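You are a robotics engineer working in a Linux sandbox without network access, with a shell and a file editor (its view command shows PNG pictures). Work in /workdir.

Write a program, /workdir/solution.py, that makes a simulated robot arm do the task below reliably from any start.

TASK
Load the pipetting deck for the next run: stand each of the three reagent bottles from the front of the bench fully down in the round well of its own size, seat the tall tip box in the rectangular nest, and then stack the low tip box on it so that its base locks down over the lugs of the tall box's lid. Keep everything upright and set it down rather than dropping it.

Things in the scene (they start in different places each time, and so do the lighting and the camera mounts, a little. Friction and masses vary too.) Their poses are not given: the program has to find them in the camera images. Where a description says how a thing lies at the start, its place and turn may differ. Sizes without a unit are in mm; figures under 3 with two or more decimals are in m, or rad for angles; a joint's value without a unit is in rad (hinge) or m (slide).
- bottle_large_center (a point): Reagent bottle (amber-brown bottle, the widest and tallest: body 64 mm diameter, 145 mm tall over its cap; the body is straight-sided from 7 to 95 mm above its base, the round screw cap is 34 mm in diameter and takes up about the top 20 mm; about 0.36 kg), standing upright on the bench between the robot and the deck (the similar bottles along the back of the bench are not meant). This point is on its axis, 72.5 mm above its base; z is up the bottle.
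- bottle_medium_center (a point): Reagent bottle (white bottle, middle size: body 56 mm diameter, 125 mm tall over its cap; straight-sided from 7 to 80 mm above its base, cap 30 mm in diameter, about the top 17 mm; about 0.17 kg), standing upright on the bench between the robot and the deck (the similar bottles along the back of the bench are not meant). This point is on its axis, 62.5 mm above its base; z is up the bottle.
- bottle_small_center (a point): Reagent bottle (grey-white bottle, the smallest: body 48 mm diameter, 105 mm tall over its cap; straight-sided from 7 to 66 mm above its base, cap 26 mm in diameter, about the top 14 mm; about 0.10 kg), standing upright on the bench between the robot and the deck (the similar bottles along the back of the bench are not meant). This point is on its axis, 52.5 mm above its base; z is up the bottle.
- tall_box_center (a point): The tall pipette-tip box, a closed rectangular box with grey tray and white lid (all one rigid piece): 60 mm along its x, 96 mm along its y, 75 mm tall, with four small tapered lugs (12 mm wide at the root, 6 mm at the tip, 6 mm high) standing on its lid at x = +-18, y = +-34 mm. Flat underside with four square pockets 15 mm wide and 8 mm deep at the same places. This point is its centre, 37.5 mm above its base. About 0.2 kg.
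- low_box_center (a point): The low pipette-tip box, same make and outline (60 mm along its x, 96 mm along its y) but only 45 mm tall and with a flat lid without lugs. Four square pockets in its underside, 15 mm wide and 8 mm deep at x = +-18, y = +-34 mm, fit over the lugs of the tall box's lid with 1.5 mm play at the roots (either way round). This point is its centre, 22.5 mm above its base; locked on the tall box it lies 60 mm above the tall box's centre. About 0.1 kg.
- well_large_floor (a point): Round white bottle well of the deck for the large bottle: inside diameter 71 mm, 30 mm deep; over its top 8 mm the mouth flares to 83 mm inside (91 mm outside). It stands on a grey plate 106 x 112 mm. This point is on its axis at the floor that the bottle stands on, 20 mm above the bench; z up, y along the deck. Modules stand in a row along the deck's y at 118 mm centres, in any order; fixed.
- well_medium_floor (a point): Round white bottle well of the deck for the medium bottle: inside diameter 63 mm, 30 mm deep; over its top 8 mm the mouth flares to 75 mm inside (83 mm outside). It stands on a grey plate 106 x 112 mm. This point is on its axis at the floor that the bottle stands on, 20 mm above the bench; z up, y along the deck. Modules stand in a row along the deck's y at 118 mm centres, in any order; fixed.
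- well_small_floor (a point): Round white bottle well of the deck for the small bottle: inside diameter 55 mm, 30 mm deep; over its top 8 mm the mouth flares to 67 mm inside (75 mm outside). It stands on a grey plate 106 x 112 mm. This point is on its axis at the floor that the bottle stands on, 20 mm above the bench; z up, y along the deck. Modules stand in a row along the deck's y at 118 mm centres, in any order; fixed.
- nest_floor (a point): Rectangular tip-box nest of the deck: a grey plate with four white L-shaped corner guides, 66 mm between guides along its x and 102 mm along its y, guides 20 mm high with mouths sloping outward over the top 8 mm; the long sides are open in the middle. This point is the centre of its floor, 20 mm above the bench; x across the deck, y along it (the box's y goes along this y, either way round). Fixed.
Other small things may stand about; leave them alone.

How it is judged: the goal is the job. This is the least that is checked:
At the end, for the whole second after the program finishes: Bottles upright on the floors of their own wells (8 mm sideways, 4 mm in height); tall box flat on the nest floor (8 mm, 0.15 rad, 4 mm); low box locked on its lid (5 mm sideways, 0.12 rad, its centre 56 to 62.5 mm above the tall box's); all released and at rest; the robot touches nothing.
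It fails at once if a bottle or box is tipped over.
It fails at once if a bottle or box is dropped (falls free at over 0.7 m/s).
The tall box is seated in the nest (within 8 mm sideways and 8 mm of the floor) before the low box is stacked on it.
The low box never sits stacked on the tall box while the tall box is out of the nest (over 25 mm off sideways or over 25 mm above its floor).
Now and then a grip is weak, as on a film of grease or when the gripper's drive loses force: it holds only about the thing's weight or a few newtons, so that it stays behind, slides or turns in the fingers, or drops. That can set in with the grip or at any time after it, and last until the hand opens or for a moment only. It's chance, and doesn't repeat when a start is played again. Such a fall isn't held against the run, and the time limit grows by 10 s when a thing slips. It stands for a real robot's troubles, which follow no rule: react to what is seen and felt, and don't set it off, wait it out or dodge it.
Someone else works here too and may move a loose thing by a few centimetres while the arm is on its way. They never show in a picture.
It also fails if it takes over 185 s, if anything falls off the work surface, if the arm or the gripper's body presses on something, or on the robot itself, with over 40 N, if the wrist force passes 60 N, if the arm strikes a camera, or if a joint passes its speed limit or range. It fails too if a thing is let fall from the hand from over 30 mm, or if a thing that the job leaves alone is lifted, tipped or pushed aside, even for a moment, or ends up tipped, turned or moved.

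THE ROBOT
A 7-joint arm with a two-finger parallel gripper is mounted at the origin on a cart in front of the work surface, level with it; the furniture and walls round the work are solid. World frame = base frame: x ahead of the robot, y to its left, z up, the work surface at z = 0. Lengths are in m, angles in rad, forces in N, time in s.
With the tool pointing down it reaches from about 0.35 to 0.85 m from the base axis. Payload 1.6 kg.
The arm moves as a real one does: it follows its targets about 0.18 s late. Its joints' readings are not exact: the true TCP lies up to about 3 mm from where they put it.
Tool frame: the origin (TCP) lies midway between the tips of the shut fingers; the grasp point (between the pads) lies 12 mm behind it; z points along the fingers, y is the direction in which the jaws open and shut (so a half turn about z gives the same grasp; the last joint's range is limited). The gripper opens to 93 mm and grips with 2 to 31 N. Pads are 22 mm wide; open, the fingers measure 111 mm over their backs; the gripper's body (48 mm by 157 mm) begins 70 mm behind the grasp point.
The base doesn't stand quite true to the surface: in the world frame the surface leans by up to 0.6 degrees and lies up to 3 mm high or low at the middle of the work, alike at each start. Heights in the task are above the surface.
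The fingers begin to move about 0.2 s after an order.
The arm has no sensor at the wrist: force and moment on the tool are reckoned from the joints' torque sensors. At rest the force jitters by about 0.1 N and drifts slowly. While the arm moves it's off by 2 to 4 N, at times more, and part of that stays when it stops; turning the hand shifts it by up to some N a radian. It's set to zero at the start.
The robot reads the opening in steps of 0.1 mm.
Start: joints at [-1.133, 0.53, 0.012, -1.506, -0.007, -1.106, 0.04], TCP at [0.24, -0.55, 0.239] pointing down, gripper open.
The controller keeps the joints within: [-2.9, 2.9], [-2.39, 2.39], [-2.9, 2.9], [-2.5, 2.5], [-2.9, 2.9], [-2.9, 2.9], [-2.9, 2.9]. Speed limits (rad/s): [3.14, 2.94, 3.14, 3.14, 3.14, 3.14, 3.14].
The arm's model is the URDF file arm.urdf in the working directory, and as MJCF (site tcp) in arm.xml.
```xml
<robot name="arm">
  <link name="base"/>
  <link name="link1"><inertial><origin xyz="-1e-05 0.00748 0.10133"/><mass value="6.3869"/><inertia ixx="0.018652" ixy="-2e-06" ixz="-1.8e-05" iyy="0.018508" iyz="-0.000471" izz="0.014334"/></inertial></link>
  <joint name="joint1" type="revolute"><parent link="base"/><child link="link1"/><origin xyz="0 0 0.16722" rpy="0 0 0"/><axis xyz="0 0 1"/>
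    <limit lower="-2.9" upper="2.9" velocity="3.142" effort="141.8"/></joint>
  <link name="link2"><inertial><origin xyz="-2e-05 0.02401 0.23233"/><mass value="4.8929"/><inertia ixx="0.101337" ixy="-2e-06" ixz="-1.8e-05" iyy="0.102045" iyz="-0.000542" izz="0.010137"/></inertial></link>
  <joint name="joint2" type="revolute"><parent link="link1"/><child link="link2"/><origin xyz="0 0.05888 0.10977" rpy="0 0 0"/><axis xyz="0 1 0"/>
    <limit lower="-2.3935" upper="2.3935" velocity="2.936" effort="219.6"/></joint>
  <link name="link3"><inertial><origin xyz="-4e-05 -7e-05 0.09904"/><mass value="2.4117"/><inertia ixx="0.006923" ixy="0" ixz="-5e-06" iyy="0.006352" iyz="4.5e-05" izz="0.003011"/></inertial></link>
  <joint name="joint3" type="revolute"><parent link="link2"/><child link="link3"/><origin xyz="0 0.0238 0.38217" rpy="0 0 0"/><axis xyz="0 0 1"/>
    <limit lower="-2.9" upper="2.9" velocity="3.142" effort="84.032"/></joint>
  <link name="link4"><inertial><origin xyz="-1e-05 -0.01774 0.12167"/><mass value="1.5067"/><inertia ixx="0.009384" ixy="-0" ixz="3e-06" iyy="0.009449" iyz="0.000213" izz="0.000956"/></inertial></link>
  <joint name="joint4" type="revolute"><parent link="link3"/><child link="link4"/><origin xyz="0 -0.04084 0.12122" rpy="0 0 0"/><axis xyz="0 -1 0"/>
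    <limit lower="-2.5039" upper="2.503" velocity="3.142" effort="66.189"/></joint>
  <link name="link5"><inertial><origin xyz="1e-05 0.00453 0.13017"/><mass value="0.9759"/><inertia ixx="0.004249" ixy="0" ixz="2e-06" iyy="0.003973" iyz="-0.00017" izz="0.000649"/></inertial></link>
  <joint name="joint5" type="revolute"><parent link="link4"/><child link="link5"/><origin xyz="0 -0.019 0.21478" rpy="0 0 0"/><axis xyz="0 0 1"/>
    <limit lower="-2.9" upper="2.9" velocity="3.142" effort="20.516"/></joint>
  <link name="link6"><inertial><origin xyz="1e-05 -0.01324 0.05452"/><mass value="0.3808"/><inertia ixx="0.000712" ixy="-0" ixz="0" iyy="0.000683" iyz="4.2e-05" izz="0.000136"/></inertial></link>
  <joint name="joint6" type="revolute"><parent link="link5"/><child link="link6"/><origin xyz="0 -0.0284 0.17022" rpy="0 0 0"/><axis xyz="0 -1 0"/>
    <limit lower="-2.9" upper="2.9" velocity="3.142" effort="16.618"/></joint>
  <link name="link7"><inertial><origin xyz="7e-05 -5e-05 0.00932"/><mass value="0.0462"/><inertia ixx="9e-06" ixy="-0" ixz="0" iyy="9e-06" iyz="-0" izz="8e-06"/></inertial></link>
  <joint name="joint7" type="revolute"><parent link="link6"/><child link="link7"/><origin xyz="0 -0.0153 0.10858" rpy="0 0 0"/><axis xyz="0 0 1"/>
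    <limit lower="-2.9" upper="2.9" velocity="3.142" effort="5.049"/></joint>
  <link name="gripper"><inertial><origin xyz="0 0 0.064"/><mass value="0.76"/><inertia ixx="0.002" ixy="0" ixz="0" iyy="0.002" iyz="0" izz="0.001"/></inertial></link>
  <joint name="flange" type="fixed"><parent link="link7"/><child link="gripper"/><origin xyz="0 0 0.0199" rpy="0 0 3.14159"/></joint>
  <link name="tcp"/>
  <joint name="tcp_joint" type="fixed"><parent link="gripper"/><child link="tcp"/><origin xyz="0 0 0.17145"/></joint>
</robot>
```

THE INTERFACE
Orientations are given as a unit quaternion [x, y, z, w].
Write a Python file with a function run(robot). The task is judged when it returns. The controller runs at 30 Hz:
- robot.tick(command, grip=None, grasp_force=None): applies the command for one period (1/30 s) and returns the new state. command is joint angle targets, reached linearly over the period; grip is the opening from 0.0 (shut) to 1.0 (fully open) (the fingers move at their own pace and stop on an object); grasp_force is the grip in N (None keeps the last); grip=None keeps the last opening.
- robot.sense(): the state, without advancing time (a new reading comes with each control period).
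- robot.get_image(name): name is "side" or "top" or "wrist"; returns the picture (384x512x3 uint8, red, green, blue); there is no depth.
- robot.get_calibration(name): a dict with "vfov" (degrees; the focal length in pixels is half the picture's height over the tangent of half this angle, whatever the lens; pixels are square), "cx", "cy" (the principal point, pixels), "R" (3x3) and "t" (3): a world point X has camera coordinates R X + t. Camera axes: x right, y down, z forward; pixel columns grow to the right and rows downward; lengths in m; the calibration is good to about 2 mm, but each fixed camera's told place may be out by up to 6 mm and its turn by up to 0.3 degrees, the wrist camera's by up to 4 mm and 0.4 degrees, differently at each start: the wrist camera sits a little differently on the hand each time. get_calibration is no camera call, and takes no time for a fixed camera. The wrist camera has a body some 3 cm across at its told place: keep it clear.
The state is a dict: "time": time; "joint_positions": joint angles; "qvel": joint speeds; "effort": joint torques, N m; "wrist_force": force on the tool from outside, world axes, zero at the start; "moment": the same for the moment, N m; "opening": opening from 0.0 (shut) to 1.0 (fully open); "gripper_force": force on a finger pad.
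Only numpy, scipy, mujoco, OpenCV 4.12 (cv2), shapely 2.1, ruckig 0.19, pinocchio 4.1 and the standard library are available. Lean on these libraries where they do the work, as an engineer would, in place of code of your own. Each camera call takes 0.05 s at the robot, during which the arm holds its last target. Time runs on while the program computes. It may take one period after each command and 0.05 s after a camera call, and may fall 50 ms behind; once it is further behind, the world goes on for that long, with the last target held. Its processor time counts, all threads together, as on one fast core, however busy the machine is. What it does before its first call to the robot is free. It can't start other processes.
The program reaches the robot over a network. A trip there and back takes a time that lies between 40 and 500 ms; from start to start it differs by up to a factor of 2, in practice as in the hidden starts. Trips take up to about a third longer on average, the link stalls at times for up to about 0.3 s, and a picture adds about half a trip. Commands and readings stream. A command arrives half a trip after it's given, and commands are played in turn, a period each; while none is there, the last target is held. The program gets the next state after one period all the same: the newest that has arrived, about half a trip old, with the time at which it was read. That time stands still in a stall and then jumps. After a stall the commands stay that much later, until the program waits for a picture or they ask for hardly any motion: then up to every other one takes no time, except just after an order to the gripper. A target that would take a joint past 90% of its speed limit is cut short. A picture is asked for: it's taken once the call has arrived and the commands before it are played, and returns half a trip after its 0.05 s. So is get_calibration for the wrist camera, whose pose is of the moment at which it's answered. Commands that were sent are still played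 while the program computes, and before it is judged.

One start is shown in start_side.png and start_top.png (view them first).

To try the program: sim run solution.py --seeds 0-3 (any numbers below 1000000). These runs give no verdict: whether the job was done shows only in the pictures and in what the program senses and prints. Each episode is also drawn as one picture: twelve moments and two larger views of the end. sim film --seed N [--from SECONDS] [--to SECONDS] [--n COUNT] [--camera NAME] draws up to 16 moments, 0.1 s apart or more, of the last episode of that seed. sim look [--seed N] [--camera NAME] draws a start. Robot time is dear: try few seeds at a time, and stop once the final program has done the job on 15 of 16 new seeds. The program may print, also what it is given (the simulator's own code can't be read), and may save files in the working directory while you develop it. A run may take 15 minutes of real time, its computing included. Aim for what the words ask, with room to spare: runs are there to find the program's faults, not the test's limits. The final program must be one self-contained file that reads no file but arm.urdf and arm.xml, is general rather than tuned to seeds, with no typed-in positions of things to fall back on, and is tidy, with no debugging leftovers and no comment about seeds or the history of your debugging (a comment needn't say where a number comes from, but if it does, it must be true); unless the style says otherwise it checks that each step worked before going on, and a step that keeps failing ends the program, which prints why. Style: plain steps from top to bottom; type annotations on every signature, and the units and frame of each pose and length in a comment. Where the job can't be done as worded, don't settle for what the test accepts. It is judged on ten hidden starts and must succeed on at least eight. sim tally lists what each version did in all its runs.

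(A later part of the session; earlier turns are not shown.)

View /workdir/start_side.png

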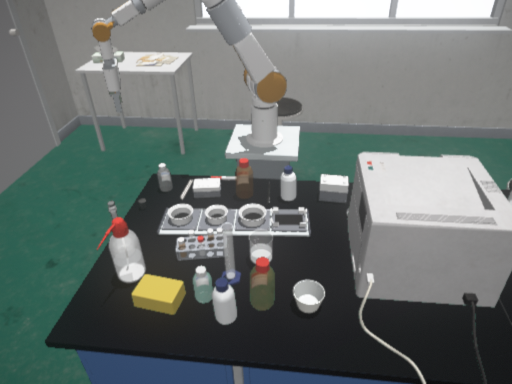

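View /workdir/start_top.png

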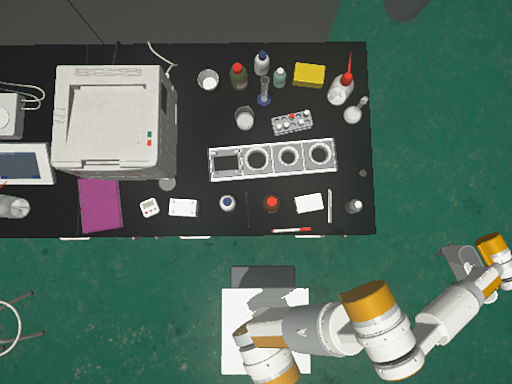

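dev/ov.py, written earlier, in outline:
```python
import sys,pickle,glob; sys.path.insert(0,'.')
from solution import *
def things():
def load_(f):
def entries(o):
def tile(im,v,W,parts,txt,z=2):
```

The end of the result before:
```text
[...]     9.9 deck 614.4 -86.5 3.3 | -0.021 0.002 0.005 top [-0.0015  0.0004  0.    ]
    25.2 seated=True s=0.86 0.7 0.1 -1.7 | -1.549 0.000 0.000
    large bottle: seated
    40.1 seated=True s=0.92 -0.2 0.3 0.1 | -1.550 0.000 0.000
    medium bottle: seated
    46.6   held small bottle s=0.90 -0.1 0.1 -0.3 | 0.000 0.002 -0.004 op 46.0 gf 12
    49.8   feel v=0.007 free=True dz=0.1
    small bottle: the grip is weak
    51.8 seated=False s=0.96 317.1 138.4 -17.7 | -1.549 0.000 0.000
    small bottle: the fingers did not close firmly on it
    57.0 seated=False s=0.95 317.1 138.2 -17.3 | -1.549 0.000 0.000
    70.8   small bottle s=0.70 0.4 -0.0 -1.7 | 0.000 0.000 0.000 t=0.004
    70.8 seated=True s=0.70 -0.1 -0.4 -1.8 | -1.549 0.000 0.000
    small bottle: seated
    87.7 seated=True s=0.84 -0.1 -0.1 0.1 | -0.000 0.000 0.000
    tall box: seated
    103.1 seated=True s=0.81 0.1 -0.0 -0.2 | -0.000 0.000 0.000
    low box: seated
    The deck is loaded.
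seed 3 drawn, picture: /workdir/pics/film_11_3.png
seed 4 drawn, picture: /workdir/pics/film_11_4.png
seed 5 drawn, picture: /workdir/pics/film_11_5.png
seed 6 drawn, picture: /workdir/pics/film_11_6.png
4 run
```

```bash
cd /workdir; cat > dev/ov2.py <<'E'
import sys; sys.path.insert(0,'dev')
from ov import *
T=[]
for a in sys.argv[1:]:
    f,*ts=a.split(','); o=load_(glob.glob(f'data/r_*{f}.pkl')[0]); E=list(entries(o))
    for t in ts:
        k,i,n,W,s,v,h=min(E,key=lambda e:abs(o['images'][e[1]][2]['time']-float(t)))
        T.append(tile(o['images'][i][1],v,W,TH[n].parts,f"{f} {o['images'][i][2]['time']:.1f} {k} {n} {s:.2f}",2.6))
sheet(T,3)
E
python dev/ov2.py 788423,73.1,88.6,91,112 788258,88.5,108.4
```

View /workdir/m.png

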